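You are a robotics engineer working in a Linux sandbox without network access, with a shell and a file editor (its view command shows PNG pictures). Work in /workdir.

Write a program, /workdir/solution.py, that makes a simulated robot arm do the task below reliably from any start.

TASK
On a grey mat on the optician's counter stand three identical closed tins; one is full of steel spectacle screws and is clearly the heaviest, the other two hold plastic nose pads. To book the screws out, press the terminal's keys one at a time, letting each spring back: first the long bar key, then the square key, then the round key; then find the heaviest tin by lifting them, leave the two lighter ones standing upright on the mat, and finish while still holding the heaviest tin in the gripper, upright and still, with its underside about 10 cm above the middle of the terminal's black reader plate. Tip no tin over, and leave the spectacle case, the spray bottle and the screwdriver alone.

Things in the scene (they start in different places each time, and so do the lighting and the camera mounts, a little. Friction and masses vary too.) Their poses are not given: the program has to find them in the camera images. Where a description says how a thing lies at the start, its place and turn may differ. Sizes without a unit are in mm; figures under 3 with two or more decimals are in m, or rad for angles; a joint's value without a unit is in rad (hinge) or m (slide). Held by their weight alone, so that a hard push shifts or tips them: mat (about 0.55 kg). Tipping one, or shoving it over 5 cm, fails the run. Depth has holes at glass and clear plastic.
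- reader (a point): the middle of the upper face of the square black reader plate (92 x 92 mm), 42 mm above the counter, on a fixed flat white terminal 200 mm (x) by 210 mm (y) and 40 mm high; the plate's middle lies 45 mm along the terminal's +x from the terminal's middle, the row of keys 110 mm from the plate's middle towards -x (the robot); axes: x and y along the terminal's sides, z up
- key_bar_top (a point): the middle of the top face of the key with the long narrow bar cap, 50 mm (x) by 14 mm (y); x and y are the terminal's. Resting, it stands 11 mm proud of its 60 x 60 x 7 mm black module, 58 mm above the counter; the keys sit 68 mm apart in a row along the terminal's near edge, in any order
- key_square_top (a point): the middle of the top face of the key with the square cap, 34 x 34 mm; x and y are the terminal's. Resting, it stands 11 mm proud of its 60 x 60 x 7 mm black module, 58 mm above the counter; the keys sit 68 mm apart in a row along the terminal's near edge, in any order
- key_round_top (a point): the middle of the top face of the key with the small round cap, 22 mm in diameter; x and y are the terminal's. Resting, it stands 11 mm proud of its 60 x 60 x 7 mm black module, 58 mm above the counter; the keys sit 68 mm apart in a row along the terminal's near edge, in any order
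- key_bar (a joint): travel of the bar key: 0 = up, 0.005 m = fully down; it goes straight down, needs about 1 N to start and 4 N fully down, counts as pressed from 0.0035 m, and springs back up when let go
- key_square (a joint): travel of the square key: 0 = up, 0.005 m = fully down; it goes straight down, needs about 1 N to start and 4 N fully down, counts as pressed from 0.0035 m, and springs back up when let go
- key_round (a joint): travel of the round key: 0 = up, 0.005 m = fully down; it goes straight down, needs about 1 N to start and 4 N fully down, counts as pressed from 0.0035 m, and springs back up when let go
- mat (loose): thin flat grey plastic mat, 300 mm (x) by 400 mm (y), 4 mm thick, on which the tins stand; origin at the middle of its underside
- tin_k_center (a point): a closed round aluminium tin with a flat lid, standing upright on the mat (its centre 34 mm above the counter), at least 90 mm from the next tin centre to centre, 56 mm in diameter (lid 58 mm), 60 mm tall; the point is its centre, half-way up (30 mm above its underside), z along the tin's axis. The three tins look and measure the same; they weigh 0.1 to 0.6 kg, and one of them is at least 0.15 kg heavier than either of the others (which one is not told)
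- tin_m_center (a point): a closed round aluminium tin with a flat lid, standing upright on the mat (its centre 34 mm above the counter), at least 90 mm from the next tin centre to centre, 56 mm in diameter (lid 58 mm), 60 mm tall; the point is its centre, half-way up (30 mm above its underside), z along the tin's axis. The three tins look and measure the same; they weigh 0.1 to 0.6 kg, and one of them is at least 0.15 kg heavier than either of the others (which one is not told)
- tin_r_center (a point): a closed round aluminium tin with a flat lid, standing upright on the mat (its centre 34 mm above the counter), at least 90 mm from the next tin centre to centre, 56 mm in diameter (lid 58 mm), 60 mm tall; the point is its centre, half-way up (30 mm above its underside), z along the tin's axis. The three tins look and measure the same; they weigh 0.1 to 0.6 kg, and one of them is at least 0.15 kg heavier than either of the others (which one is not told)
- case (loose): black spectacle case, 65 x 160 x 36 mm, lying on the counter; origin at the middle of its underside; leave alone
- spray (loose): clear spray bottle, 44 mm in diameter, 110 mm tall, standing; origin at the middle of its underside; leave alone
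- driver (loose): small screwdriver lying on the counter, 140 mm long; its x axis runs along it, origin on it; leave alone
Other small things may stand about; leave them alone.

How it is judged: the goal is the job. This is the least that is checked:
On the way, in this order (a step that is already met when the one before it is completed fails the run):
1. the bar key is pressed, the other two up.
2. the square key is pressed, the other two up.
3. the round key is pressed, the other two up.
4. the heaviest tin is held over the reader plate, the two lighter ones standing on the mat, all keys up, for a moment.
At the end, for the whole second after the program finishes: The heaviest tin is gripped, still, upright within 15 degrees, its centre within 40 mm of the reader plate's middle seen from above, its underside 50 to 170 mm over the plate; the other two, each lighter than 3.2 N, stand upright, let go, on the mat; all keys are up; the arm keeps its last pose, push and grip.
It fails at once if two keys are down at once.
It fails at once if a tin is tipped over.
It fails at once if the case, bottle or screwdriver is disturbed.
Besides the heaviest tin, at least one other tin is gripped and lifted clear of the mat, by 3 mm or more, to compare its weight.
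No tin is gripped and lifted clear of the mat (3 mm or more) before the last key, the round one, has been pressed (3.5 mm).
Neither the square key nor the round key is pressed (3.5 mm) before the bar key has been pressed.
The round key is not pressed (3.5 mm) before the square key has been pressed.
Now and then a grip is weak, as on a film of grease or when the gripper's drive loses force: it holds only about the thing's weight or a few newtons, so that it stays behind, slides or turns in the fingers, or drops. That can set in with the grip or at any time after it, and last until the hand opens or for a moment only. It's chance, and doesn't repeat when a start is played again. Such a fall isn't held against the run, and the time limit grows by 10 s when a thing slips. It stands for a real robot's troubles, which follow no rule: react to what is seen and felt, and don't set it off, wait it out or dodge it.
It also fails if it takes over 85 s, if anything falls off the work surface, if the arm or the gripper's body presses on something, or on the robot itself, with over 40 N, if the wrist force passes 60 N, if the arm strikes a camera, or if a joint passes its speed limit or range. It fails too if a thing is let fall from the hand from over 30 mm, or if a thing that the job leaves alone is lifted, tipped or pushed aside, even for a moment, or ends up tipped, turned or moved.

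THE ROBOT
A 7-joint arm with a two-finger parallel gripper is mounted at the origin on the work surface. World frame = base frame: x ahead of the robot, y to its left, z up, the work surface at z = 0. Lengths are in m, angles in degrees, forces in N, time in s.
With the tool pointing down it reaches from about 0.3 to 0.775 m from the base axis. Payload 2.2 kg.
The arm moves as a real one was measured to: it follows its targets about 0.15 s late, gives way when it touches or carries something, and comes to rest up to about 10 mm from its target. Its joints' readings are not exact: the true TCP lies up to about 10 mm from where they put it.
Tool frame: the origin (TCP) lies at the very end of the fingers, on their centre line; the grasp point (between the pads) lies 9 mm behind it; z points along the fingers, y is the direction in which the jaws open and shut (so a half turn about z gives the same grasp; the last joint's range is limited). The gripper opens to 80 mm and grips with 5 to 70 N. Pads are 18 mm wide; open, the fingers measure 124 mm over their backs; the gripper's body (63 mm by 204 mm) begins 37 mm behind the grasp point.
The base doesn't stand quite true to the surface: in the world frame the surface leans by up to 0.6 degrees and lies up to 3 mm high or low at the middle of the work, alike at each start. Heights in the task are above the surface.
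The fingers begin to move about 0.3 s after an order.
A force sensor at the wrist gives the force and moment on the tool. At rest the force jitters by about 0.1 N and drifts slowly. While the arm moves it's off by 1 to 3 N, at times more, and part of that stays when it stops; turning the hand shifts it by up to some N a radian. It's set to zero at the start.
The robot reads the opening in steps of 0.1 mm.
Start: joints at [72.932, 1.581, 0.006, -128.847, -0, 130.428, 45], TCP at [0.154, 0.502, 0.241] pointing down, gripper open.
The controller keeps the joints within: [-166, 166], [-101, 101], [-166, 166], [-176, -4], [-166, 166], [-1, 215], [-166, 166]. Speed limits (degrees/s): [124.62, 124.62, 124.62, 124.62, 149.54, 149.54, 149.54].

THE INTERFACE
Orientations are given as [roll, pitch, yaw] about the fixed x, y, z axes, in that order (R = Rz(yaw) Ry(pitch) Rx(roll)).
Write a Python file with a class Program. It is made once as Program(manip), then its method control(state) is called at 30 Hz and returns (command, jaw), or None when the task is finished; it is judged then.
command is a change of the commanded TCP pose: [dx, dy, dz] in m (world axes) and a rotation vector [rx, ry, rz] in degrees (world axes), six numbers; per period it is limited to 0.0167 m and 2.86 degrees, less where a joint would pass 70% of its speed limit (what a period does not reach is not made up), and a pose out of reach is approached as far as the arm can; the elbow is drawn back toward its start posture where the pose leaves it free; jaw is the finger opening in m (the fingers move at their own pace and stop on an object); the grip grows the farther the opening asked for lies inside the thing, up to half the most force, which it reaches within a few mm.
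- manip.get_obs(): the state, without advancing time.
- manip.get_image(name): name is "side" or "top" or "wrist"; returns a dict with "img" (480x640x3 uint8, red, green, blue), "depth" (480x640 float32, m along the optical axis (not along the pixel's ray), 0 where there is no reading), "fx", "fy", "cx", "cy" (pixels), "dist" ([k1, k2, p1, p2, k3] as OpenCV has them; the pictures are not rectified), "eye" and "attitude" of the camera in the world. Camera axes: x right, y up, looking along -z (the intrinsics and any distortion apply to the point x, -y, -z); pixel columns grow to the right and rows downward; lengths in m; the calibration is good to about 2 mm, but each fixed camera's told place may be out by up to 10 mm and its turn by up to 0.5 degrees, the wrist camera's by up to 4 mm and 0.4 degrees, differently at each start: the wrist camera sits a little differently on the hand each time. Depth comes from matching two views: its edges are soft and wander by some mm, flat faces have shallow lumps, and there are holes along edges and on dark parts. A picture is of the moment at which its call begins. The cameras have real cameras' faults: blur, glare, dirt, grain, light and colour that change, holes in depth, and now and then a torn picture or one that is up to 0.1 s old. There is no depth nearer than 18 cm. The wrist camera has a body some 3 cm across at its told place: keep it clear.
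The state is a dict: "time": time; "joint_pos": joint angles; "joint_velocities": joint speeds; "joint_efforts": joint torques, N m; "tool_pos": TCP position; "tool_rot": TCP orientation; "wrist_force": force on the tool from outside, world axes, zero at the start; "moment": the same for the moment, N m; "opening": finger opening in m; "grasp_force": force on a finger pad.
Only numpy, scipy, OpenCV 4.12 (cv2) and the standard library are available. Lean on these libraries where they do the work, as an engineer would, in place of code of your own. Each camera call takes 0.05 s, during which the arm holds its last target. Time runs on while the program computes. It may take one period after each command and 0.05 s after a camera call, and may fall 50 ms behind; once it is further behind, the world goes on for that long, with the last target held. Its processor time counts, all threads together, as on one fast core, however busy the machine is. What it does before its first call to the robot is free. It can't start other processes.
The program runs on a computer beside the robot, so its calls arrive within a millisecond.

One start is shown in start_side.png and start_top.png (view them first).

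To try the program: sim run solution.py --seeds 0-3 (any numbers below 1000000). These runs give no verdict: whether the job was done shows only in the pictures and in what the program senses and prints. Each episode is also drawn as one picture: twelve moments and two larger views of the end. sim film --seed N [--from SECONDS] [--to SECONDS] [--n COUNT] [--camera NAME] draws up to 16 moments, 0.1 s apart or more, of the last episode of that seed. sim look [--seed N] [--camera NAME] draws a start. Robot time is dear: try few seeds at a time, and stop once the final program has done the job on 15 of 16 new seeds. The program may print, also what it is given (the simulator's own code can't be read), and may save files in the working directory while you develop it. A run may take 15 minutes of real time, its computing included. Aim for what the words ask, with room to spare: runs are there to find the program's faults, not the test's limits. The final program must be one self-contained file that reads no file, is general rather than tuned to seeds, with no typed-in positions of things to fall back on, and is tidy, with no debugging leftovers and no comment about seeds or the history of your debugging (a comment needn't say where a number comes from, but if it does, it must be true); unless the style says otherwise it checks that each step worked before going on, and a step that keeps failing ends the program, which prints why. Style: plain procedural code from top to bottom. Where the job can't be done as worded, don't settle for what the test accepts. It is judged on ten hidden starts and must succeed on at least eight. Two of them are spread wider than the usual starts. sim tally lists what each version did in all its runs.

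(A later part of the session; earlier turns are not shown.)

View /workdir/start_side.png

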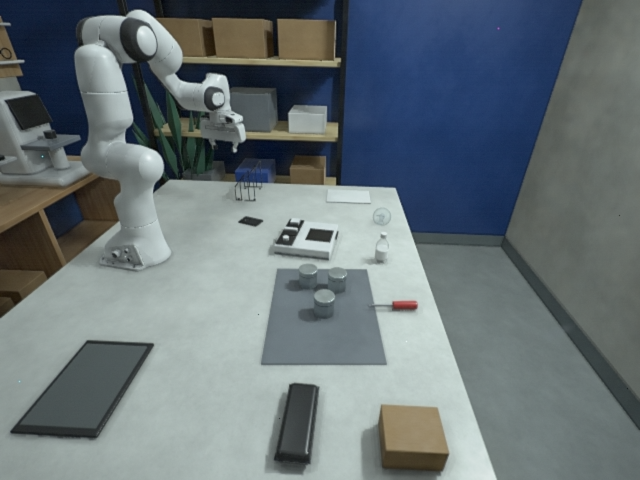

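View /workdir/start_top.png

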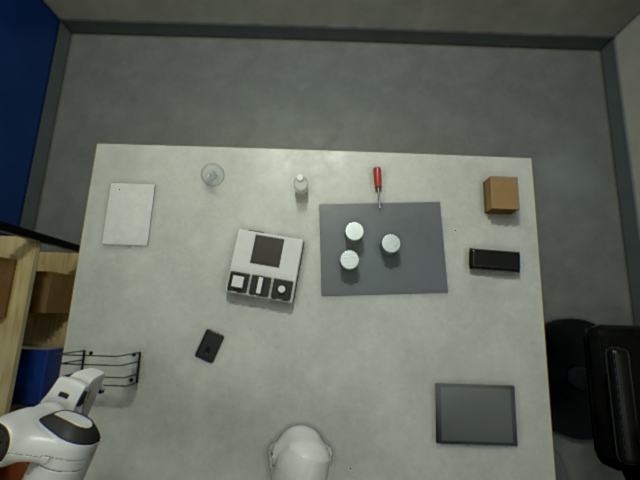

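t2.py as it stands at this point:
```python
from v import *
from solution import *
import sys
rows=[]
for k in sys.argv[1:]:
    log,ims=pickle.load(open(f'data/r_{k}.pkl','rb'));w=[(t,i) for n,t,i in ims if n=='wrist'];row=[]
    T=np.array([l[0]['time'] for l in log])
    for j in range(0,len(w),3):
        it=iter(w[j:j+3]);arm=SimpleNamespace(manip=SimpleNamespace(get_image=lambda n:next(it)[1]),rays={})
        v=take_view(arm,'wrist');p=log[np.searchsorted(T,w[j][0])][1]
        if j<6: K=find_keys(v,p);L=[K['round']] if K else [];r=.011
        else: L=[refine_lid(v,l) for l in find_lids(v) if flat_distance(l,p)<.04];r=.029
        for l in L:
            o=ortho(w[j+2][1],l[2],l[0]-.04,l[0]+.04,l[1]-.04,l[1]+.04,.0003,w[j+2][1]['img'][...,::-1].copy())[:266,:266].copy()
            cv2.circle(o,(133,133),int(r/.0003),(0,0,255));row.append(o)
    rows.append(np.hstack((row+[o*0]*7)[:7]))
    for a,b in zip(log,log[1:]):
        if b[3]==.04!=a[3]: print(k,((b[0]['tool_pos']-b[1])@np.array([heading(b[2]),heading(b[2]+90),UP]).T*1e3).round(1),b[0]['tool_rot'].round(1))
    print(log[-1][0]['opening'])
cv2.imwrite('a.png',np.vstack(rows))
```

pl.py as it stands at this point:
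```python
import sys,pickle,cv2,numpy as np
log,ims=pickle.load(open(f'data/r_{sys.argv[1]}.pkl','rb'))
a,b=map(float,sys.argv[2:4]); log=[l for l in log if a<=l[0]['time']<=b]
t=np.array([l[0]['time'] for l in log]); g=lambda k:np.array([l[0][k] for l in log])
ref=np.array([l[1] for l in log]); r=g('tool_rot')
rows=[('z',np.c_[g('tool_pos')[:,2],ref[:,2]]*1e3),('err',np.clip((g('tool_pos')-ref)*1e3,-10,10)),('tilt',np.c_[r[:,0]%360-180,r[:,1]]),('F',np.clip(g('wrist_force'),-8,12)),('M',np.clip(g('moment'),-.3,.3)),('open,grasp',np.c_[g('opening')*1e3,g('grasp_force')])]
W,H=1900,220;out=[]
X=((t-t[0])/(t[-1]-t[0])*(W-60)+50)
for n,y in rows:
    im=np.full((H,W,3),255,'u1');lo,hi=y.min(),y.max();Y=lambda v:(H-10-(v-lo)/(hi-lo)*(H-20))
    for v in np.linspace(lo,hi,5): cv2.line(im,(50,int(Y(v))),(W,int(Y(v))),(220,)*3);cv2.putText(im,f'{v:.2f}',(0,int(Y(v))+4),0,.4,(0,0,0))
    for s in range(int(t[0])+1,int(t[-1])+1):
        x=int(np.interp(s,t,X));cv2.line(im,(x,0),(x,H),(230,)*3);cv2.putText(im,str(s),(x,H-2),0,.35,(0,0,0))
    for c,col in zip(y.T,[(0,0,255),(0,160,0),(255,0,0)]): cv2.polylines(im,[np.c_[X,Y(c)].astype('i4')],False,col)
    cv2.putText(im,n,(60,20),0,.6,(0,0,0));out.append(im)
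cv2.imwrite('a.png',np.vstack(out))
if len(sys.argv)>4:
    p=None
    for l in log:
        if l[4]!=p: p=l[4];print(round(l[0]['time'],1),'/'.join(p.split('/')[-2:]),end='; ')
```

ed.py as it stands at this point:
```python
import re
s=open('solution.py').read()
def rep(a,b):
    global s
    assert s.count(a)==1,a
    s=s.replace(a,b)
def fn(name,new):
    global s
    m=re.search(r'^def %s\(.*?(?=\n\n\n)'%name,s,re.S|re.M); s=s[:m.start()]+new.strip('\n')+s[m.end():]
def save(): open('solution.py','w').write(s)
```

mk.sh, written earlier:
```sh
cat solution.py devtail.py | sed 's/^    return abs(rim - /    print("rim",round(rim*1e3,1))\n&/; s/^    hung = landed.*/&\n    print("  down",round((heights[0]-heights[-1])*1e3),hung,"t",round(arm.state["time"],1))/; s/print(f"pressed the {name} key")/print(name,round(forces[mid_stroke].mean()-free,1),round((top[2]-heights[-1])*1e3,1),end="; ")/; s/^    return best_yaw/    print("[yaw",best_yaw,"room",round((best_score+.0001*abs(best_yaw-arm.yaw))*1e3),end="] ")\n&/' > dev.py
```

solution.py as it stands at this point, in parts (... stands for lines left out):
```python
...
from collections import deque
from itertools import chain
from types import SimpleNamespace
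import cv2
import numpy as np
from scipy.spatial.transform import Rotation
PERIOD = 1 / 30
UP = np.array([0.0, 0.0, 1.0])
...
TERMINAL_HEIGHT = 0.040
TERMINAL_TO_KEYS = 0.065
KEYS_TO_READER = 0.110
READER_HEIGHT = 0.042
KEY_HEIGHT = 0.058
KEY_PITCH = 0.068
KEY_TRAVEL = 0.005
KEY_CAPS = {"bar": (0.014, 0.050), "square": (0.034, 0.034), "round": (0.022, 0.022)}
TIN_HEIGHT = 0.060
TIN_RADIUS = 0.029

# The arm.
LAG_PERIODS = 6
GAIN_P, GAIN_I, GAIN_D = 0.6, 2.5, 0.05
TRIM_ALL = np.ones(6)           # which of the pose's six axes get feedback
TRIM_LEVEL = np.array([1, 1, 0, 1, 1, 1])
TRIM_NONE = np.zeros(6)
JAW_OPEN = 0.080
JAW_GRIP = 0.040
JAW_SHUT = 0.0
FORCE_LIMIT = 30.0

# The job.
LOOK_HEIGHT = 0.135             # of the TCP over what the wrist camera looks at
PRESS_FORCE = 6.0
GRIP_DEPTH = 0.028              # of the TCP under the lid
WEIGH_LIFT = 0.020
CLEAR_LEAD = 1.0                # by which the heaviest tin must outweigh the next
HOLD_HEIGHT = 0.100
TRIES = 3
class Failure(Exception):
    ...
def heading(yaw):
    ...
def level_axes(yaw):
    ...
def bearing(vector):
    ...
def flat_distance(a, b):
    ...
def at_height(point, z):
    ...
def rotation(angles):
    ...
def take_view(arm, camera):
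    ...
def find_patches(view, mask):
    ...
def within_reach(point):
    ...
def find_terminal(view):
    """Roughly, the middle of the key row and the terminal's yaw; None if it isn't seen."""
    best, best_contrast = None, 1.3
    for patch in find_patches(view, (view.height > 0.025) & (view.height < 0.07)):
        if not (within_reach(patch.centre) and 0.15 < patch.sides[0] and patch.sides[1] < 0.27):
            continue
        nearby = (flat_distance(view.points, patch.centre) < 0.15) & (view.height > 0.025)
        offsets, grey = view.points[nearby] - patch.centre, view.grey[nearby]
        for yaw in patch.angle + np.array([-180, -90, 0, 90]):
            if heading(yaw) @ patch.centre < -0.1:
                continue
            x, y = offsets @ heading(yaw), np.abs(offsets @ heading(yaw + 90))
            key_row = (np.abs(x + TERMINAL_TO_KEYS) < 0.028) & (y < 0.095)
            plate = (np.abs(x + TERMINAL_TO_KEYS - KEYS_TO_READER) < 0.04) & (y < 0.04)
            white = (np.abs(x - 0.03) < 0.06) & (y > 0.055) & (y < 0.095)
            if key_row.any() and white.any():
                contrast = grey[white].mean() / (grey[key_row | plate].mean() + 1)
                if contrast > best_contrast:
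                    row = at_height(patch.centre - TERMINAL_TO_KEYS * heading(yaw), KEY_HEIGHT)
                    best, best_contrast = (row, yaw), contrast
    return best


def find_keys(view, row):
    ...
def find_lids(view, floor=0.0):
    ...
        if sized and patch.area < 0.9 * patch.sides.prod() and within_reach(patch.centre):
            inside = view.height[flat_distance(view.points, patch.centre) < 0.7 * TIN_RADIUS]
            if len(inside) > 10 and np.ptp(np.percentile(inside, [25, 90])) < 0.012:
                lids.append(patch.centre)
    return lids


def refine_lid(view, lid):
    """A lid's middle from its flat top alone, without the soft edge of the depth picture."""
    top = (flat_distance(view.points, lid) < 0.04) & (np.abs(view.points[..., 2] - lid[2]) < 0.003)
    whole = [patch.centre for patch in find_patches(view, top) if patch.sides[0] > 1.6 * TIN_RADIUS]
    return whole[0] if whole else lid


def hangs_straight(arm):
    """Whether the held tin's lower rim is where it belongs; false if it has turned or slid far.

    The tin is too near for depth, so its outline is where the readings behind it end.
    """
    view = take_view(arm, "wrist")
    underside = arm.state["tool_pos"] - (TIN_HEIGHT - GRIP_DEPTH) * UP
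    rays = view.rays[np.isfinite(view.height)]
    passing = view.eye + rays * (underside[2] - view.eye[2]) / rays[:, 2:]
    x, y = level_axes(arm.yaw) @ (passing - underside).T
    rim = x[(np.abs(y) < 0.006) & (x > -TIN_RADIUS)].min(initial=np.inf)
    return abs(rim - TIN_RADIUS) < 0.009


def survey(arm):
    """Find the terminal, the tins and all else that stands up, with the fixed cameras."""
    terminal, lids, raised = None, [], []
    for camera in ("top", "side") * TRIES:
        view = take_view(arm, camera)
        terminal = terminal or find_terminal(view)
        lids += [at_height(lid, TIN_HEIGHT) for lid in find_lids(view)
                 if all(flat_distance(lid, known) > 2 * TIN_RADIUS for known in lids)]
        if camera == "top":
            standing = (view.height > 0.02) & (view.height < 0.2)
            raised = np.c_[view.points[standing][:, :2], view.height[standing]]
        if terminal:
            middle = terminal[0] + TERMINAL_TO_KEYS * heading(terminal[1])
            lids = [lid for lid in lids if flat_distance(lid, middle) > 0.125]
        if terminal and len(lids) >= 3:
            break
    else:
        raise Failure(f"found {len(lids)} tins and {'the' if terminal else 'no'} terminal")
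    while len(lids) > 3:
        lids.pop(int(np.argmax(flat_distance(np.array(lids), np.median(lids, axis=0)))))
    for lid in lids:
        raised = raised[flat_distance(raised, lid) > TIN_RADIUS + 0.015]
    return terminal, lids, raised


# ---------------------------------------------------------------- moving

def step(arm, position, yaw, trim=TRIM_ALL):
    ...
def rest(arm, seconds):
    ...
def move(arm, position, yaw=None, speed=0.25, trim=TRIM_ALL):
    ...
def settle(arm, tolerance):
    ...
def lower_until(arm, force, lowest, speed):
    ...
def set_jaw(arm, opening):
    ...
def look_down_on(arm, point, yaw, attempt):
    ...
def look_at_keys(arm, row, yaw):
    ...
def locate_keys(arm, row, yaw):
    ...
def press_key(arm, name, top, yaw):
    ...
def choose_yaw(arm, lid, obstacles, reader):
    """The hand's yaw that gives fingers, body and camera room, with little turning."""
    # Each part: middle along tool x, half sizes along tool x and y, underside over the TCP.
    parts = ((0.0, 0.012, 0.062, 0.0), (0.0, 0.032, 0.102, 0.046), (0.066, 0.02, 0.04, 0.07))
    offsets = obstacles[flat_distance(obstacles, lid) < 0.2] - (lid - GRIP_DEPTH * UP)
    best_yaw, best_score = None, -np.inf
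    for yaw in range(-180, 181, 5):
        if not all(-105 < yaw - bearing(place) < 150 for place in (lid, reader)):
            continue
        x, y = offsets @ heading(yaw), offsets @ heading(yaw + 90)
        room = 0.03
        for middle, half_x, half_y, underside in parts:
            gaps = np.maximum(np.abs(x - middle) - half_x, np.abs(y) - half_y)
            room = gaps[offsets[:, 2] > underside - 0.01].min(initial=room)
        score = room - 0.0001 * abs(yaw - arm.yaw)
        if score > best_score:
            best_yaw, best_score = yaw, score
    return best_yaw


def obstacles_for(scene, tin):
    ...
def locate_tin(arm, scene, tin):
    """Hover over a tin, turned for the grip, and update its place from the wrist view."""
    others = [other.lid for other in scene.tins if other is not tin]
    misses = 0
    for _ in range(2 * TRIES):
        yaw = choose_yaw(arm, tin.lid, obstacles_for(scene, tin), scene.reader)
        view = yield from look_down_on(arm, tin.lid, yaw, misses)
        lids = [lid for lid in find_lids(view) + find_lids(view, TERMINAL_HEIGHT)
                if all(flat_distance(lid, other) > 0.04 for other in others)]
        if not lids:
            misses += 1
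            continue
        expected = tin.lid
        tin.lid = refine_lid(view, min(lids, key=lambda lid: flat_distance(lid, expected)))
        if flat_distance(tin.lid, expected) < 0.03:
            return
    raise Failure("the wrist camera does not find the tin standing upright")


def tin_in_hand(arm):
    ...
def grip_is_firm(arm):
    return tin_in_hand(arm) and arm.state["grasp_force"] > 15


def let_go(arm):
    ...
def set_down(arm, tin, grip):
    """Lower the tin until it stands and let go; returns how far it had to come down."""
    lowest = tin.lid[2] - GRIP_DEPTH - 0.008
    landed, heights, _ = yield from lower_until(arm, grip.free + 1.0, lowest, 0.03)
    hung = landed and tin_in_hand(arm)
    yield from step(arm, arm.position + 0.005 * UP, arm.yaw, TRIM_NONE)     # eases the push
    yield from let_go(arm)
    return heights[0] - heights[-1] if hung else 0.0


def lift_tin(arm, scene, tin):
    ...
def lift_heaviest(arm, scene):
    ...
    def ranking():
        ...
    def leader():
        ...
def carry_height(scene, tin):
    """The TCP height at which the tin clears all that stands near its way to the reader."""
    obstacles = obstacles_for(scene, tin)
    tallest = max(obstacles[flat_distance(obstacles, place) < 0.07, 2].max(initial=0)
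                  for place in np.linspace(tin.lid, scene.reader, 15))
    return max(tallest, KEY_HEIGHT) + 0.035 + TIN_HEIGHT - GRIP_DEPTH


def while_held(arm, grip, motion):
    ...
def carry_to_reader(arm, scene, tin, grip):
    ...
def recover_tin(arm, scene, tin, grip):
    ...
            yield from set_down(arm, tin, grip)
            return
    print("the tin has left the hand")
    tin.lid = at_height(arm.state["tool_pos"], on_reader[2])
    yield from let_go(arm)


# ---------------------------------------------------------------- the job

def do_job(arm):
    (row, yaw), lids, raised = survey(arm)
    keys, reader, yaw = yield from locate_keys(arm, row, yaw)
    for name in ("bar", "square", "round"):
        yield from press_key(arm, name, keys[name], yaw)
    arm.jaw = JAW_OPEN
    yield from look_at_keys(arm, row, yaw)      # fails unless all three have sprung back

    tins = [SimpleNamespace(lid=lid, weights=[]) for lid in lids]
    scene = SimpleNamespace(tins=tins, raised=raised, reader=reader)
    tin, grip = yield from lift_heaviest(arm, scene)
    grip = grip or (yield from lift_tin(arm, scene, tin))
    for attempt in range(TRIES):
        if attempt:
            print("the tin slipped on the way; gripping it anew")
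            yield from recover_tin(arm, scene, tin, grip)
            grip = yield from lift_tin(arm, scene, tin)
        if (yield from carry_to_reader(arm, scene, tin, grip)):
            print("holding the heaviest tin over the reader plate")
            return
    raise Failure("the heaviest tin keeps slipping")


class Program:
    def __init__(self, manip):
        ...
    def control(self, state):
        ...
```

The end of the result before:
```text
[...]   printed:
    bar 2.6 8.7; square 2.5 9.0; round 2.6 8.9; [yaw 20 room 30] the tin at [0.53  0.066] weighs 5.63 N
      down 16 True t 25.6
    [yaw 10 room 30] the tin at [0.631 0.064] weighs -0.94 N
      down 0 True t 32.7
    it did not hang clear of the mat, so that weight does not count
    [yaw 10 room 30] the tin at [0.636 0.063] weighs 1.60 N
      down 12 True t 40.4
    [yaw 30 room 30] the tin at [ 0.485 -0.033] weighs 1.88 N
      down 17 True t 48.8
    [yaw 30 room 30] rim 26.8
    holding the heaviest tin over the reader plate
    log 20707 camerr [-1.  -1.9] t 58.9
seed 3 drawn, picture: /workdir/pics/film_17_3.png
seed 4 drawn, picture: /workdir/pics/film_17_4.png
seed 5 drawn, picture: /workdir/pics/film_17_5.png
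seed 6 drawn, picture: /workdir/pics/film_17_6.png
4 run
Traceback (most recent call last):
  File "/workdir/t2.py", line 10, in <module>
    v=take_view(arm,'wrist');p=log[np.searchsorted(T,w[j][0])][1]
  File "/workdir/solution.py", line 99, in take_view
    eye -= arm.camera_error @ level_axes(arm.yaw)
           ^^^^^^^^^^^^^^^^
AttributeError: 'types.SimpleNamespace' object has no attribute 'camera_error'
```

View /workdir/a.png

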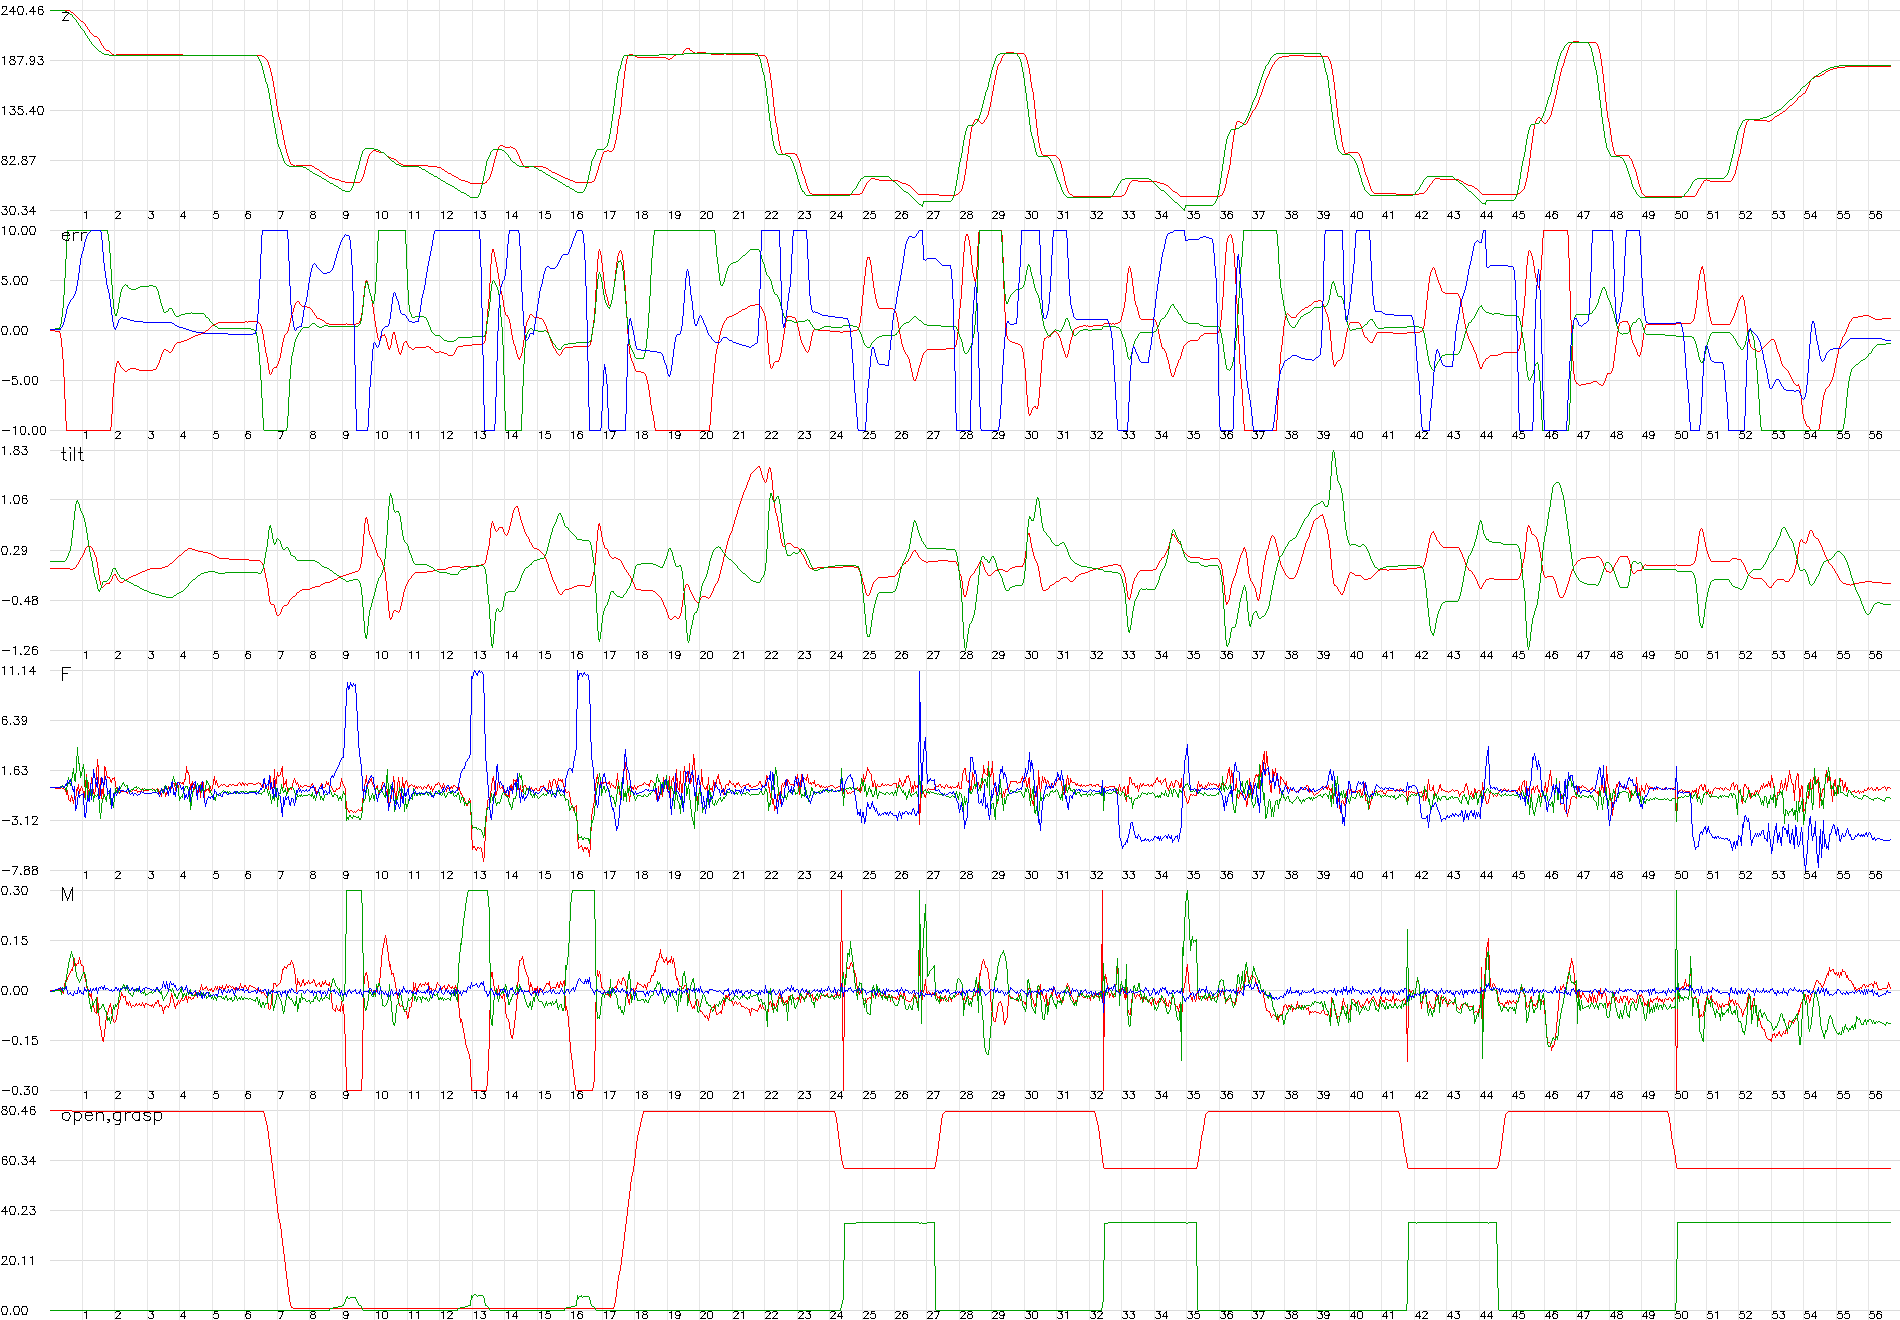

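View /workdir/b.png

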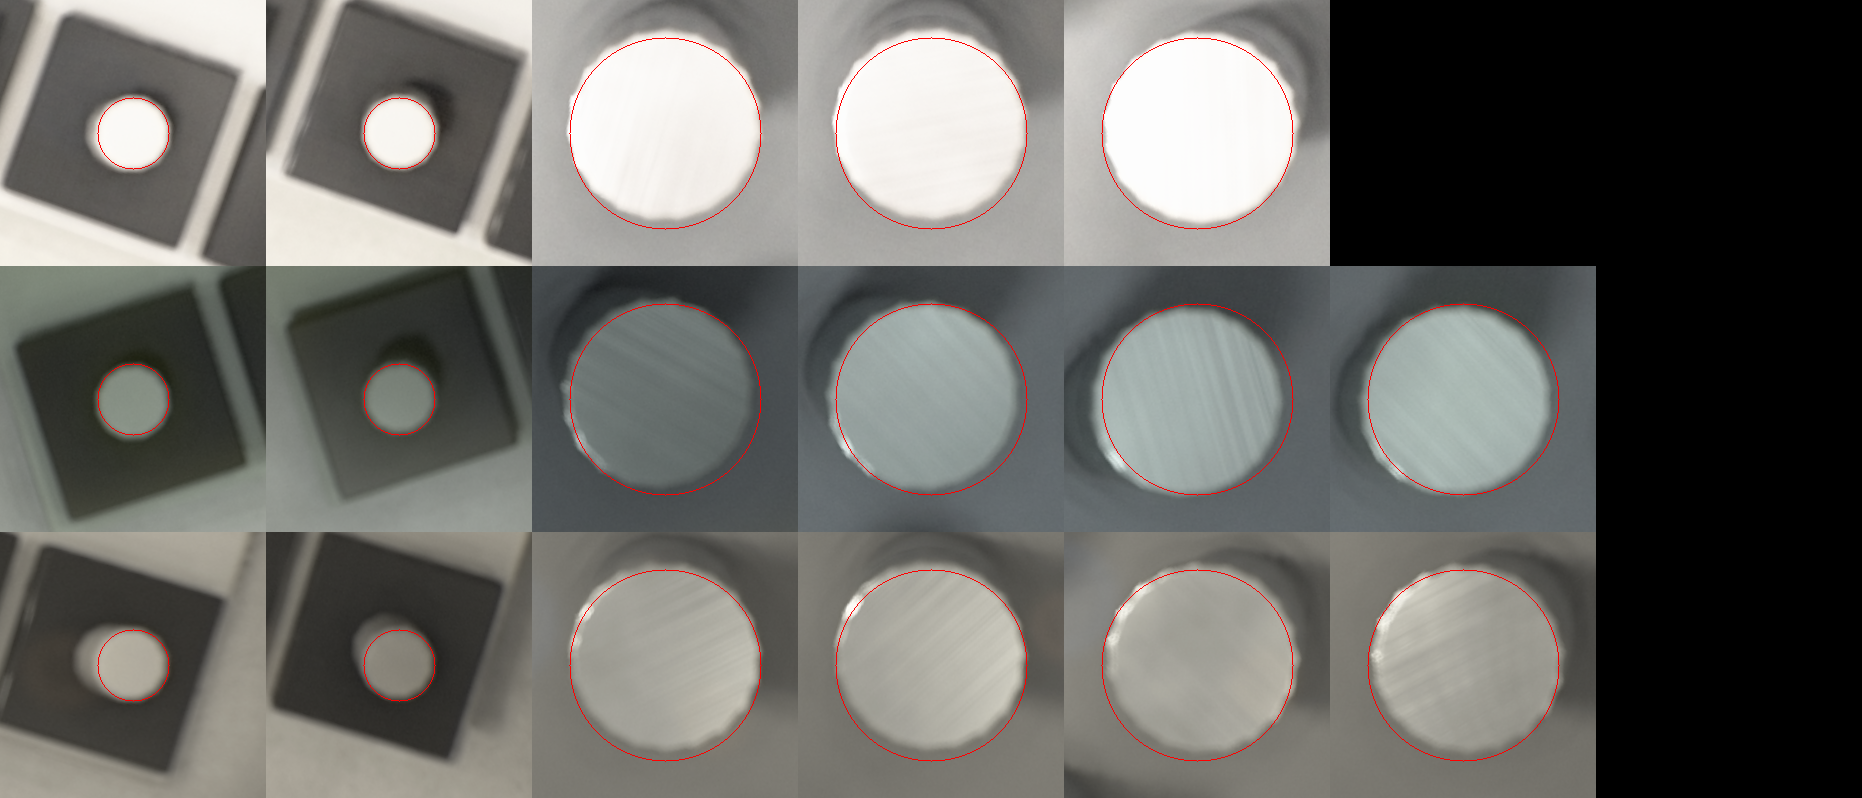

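```bash
cd /workdir; sed -i 's/rays={})/rays={},camera_error=np.zeros(2),yaw=0)/' t2.py; python3 t2.py 14171 64574 69973 20707; cp a.png b.png; python3 pl.py 20707 28 43; sim film --seed 6 --from 30.5 --to 34.5 --n 12 --camera wrist
```

View /workdir/a.png

View /workdir/b.png

```text
14171 [-0.   0.3  1.5] [-180.    0.    5.]
14171 [ 0.4 -0.   1.1] [179.9   0.    5.1]
14171 [-0.4 -0.1  1.5] [180.    0.  -60.1]
14171 [0.7 0.3 0.7] [-180.    -0.   -60.1]
0.057065
64574 [0.7 0.7 1. ] [-1.798e+02 -1.000e-01 -1.510e+01]
64574 [ 0.1 -0.3  1.4] [-1.799e+02 -1.000e-01  5.000e+00]
64574 [-0.4 -0.4  1.4] [1.80e+02 1.00e-01 6.01e+01]
64574 [ 0.5 -0.6  1.2] [-1.80e+02 -1.00e-01  3.49e+01]
0.057290999999999995
69973 [1.  0.5 0.1] [-1.799e+02 -1.000e-01 -1.000e+01]
69973 [0.6 0.4 1. ] [-179.9   -0.   -10. ]
69973 [ 0.4 -0.4  1.5] [179.8  -0.2 -45. ]
69973 [0.7 0.4 0.6] [-179.9   -0.   -45. ]
0.056839
20707 [1.  0.4 1.2] [-1.799e+02 -1.000e-01  2.010e+01]
20707 [0.  0.1 1.4] [180.    0.    9.8]
20707 [ 0.3 -0.8  1.1] [179.8   0.   10.2]
20707 [ 0.8 -0.8  0.6] [ 1.799e+02 -1.000e-01  3.010e+01]
20707 [ 0.3 -0.5  0.9] [179.9   0.   30. ]
0.057178
picture: /workdir/pics/part_0_6.png
```

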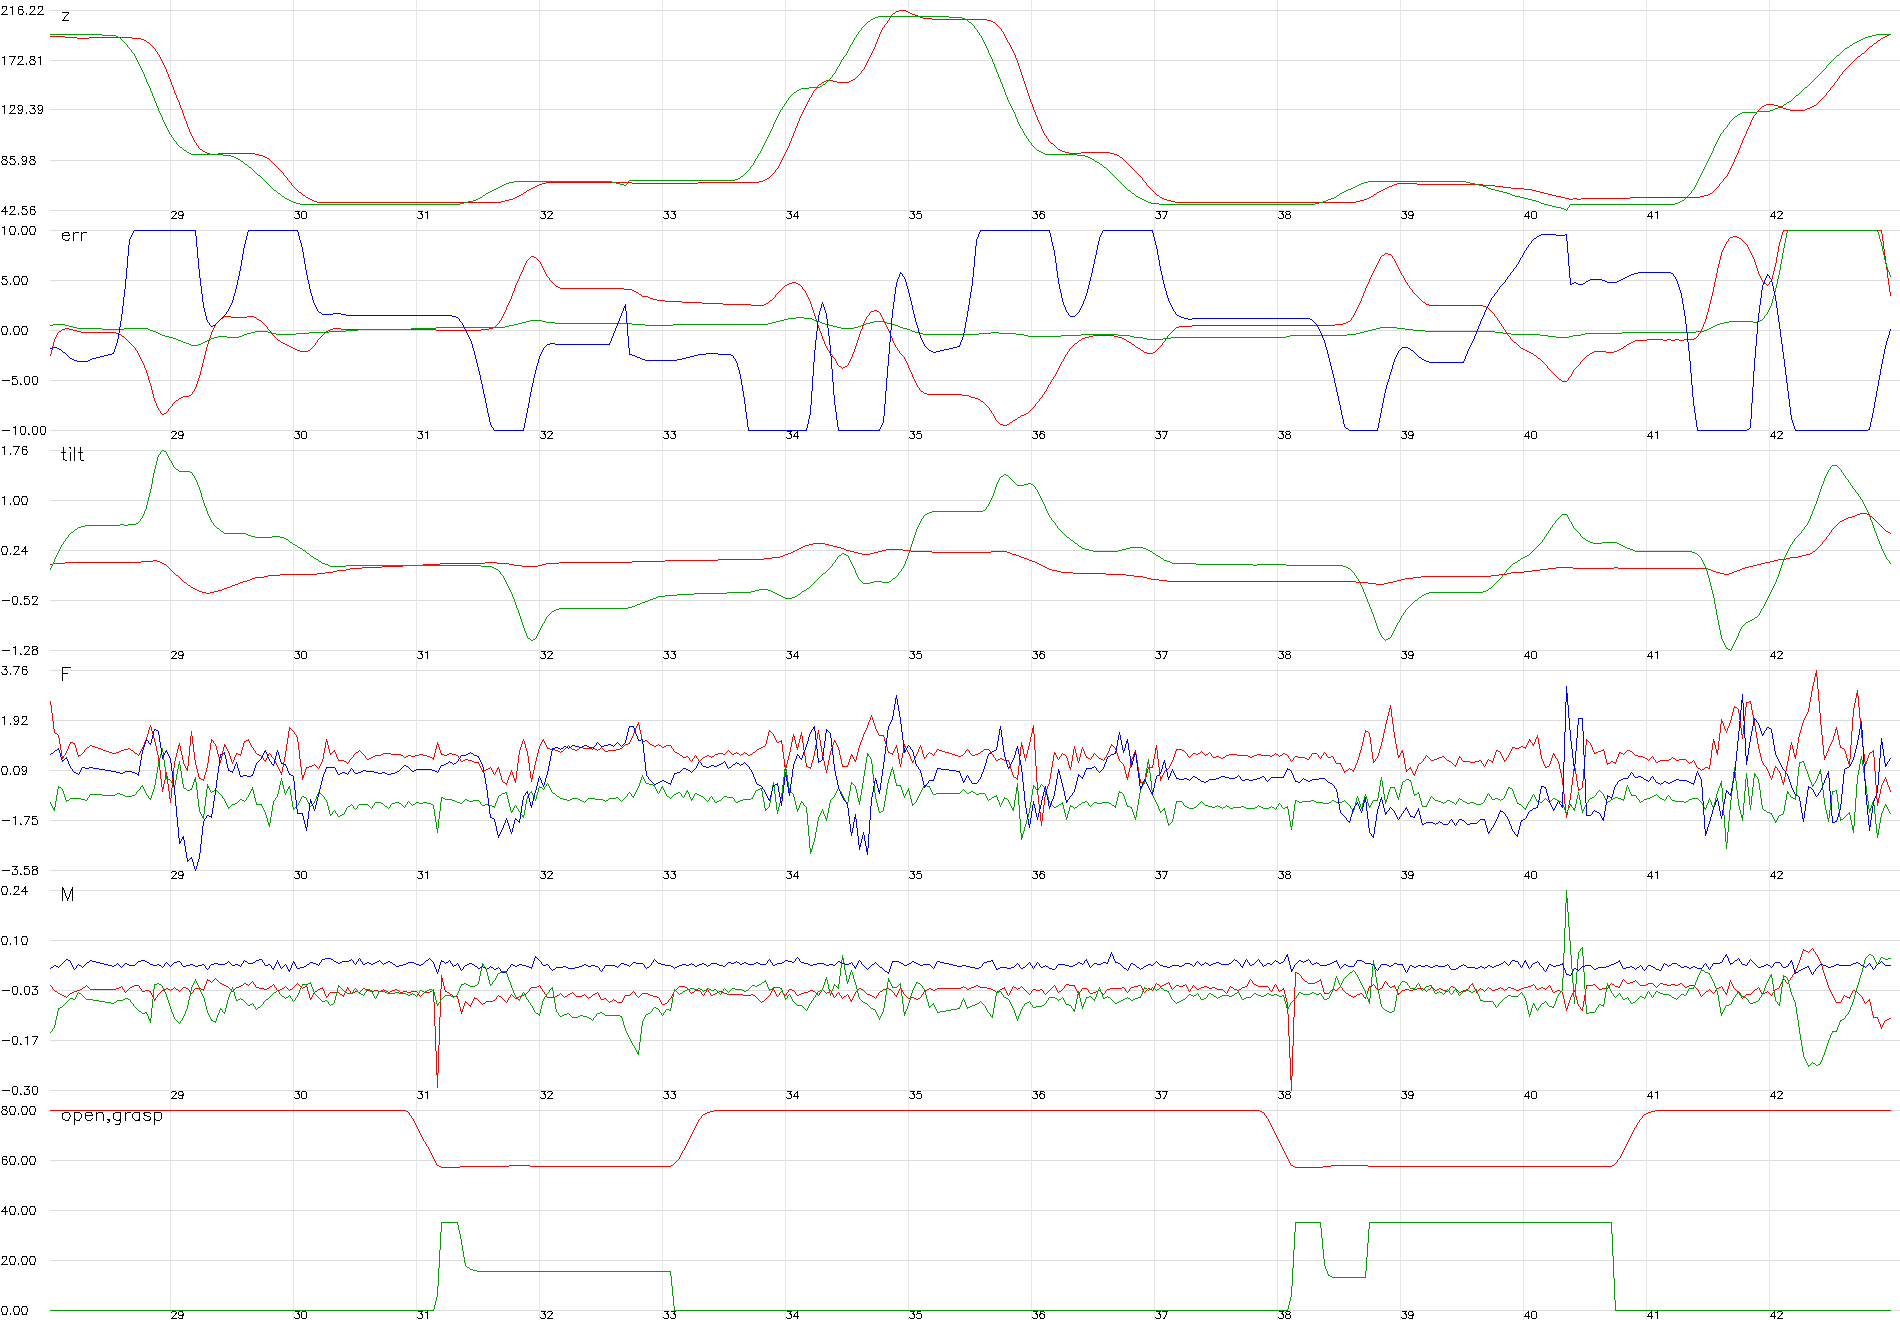

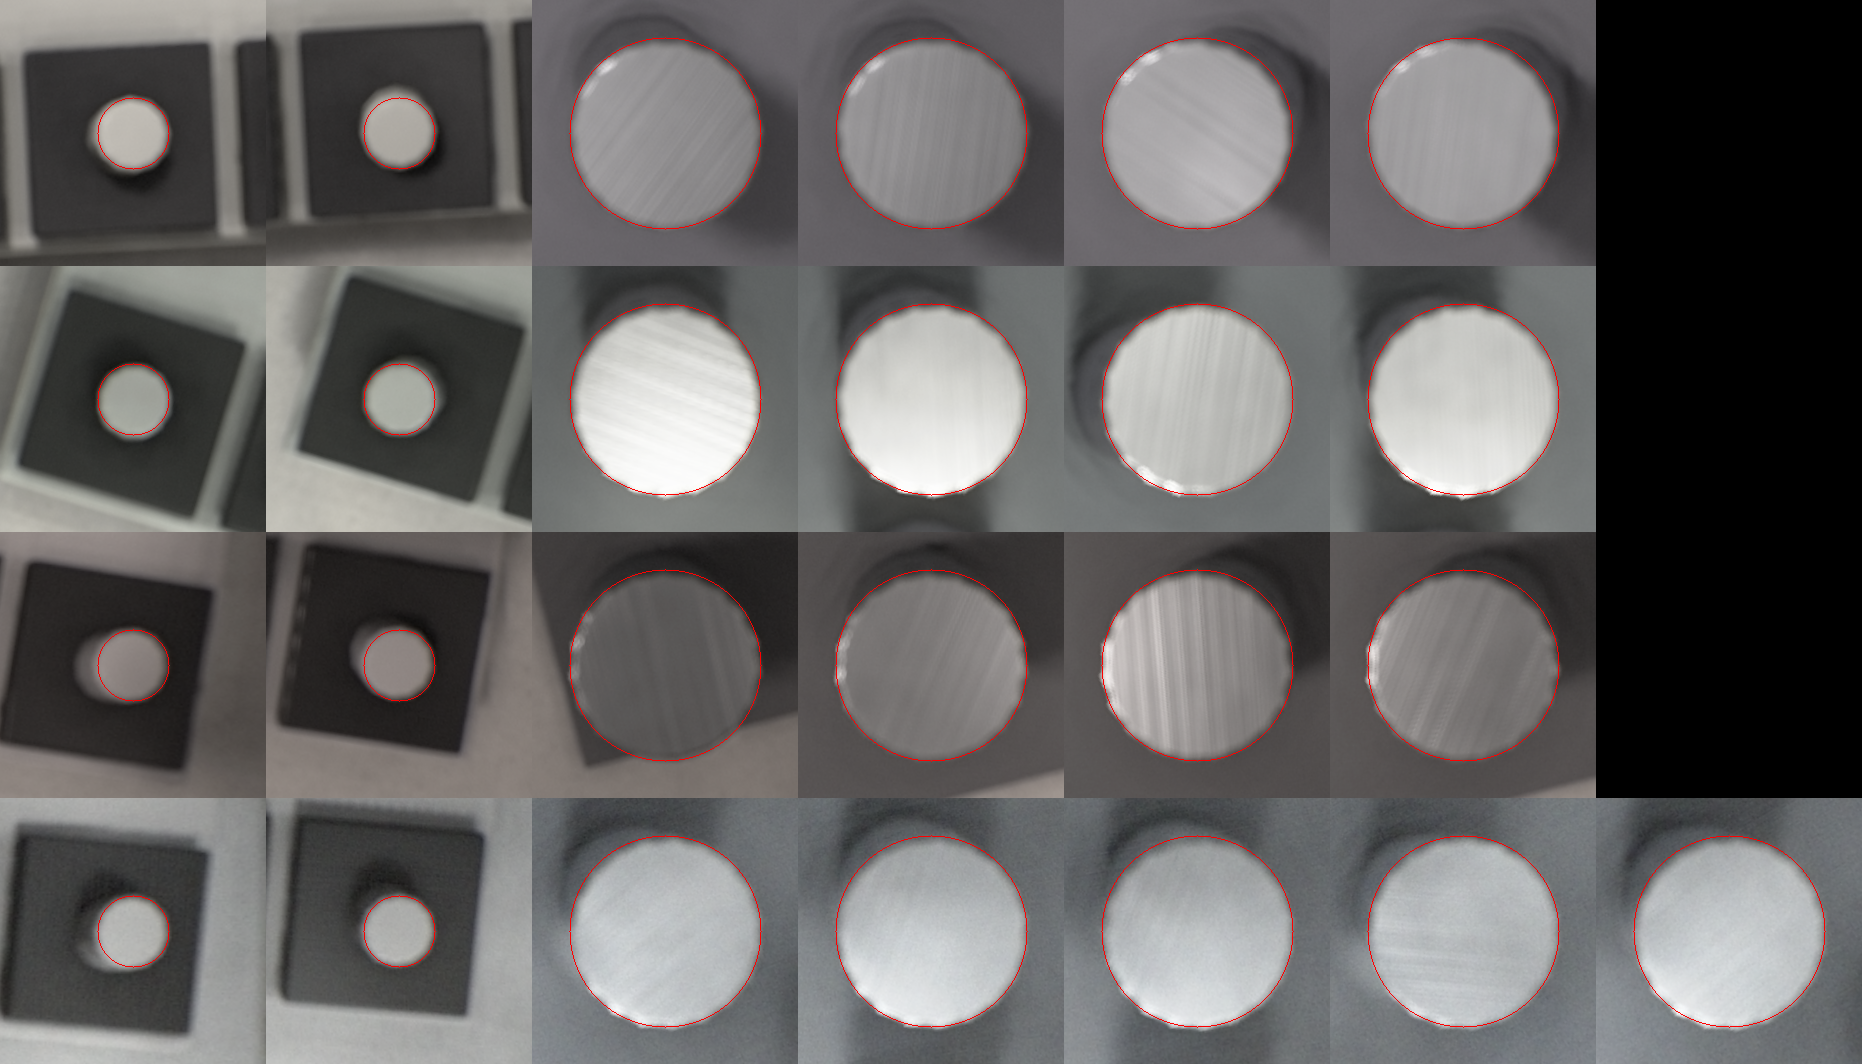

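```bash
cd /workdir; python3 - <<'E'
from ed import *
rep('arm.state["grasp_force"] > 15','arm.state["grasp_force"] > FIRM_GRIP')
rep("FORCE_LIMIT = 30.0","FIRM_GRIP = 28.0                # a sound grip reads 35 N\nFORCE_LIMIT = 30.0")
rep("TIN_RADIUS = 0.029\n","TIN_RADIUS = 0.029\nTIN_RIM_SEEN = 0.027            # radius of the lower rim as the soft depth edge shows it\n")
rep("abs(rim - TIN_RADIUS) < 0.009","abs(rim - TIN_RIM_SEEN) < 0.0065")
rep("arm.position + 0.005 * UP, arm.yaw","arm.position + 0.003 * UP, arm.yaw")
rep("for yaw in patch.angle + np.array([-180, -90, 0, 90]):","for yaw in patch.angle % 90 + np.array([-180, -90, 0, 90]):")
rep("place) < 0.07, 2]","place) < 0.09, 2]")
rep("room = 0.03\n","room = 0.045\n")
fn('refine_lid','''
def refine_lid(view, lid):
    """A lid's middle from its flat top alone; None if the top is not flat all over."""
    top = (flat_distance(view.points, lid) < 0.04) & (np.abs(view.points[..., 2] - lid[2]) < 0.003)
    whole = [patch.centre for patch in find_patches(view, top) if patch.sides[0] > 1.6 * TIN_RADIUS]
    return whole[0] if whole else None


def off_terminal(lids, row, yaw):
    """Leave out the key modules, which are about as high and as wide as a lid."""
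    middle = row + TERMINAL_TO_KEYS * heading(yaw)
    return [lid for lid in lids if flat_distance(lid, middle) > 0.12]


def raised_points(view, least):
    """Place and height of everything that stands more than `least` over the counter."""
    standing = (view.height > least) & (view.height < 0.2)
    return np.c_[view.points[standing][:, :2], view.height[standing]]
''')
fn('survey','''
def survey(arm):
    """Find the terminal, the tins and all else that stands up, with the fixed cameras."""
    terminal, lids = None, []
    for _ in range(TRIES):
        top, side = take_view(arm, "top"), take_view(arm, "side")
        terminal = terminal or find_terminal(top) or find_terminal(side)
        for view in (top, side):
            if terminal and len(lids) < 3:
                lids += [at_height(lid, TIN_HEIGHT) for lid in off_terminal(find_lids(view), *terminal)
                         if all(flat_distance(lid, known) > 2 * TIN_RADIUS for known in lids)]
        if len(lids) >= 3:
            break
    else:
        raise Failure(f"only {len(lids)} tins are seen" if terminal else "the terminal is not seen")
    while len(lids) > 3:        # the tins are the three that stand together
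        lids.pop(int(np.argmax(flat_distance(np.array(lids), np.median(lids, axis=0)))))
    raised = np.vstack([raised_points(top, 0.02), raised_points(side, 0.085)])
    for lid in lids:
        raised = raised[flat_distance(raised, lid) > TIN_RADIUS + 0.015]
    return terminal, lids, raised
''')
rep('''        lids = [lid for lid in find_lids(view) + find_lids(view, TERMINAL_HEIGHT)
                if all(flat_distance(lid, other) > 0.04 for other in others)]
        if not lids:
            misses += 1
            continue
        expected = tin.lid
        tin.lid = refine_lid(view, min(lids, key=lambda lid: flat_distance(lid, expected)))
        if flat_distance(tin.lid, expected) < 0.03:
''','''        lids = off_terminal(find_lids(view), *scene.terminal) + find_lids(view, TERMINAL_HEIGHT)
        lids = [lid for lid in lids if all(flat_distance(lid, other) > 0.04 for other in others)]
        lids.sort(key=lambda lid: flat_distance(lid, tin.lid))
        found = refine_lid(view, lids[0]) if lids else None
        if found is None:
            misses += 1
            continue
        expected, tin.lid = tin.lid, found
        if flat_distance(found, expected) < 0.03:
''')
rep("for _ in range(2 * TRIES):","for _ in range(TRIES + 2):")
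rep('''# ---------------------------------------------------------------- the job
''','''def check_left_standing(arm, tins):
    """Confirm with the fixed cameras that these tins stand upright where they were put back."""
    for camera in ("top", "side"):
        lids = find_lids(take_view(arm, camera))
        tins = [tin for tin in tins if all(flat_distance(tin.lid, lid) > 0.04 for lid in lids)]
        if not tins:
            return
    raise Failure("a lighter tin is not seen standing where it was put back")


# ---------------------------------------------------------------- the job
''')
rep("reader=reader)","reader=reader, terminal=(row, yaw))")
rep('''            print("holding the heaviest tin over the reader plate")
            return
''','''            check_left_standing(arm, [other for other in tins if other is not tin])
            if (yield from while_held(arm, grip, rest(arm, 0.1))):
                print("holding the heaviest tin over the reader plate")
                return
''')
save()
E
sh mk.sh; cp dev.py inj.py; cat >> inj.py <<'E'
_Q=Program
class Program(_Q):
    n=0;on=False;cnt=0
    def control(s,st):
        tag=s.log[-1][4] if s.log else ''
        s.cnt=s.cnt+1 if 'carry' in tag else 0
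        if s.n<2 and s.cnt==(45,85)[s.n]: s.on=True;s.n+=1;print('FAKE weak',st['time'])
        if s.arm.jaw>.07: s.on=False
        if s.on: st=dict(st,grasp_force=10.)
        return super().control(st)
E
sim run inj.py --seeds 7
```

```text
seed 7: stopped at 83.83 s: the program stopped with an error, or used up its computing time (83.83 s, 0.09 s of it while the program computed)
  peaks (forces smoothed over 0.04 s; joint_speed as a share of its limit): {'wrist_N': 12.93, 'joint_speed': 0.68}
  printed:
    Traceback (most recent call last):
      File "/workdir/inj.py", line 670, in control
        return super().control(st)
               ~~~~~~~~~~~~~~~^^^^
      File "/workdir/inj.py", line 659, in control
        pickle.dump((s.log,s.mm.ims),open(f'/workdir/data/r_{k}.pkl','wb'))
        ~~~~~~~~~~~^^^^^^^^^^^^^^^^^^^^^^^^^^^^^^^^^^^^^^^^^^^^^^^^^^^^^^^^
    OSError: [Errno 27] File too large
    bar 2.1 7.8; square 2.5 7.8; round 2.6 7.5; [yaw -10 room 45] the grip weakened during the lift
      down 0 True t 25.1
    [yaw -10 room 45] the tin at [ 0.552 -0.045] weighs 1.61 N
      down 16 True t 33.0
    [yaw 40 room 45] the tin at [ 0.528 -0.181] weighs 4.60 N
      down 16 True t 41.5
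    [yaw -5 room 45] the tin at [ 0.652 -0.19 ] weighs 1.37 N
      down 16 True t 49.8
    [yaw -5 room 45] FAKE weak 58.525
    the tin slipped on the way; gripping it anew
      down 31 True t 61.5
    [yaw -5 room 45] FAKE weak 71.2083
    the tin slipped on the way; gripping it anew
      down 31 True t 74.7
    [yaw -5 room 45] rim 25.7
    holding the heaviest tin over the reader plate
    log 12740 camerr [-1.3  0.3] t 83.8
seed 7 drawn, picture: /workdir/pics/film_18_7.png
1 run
```

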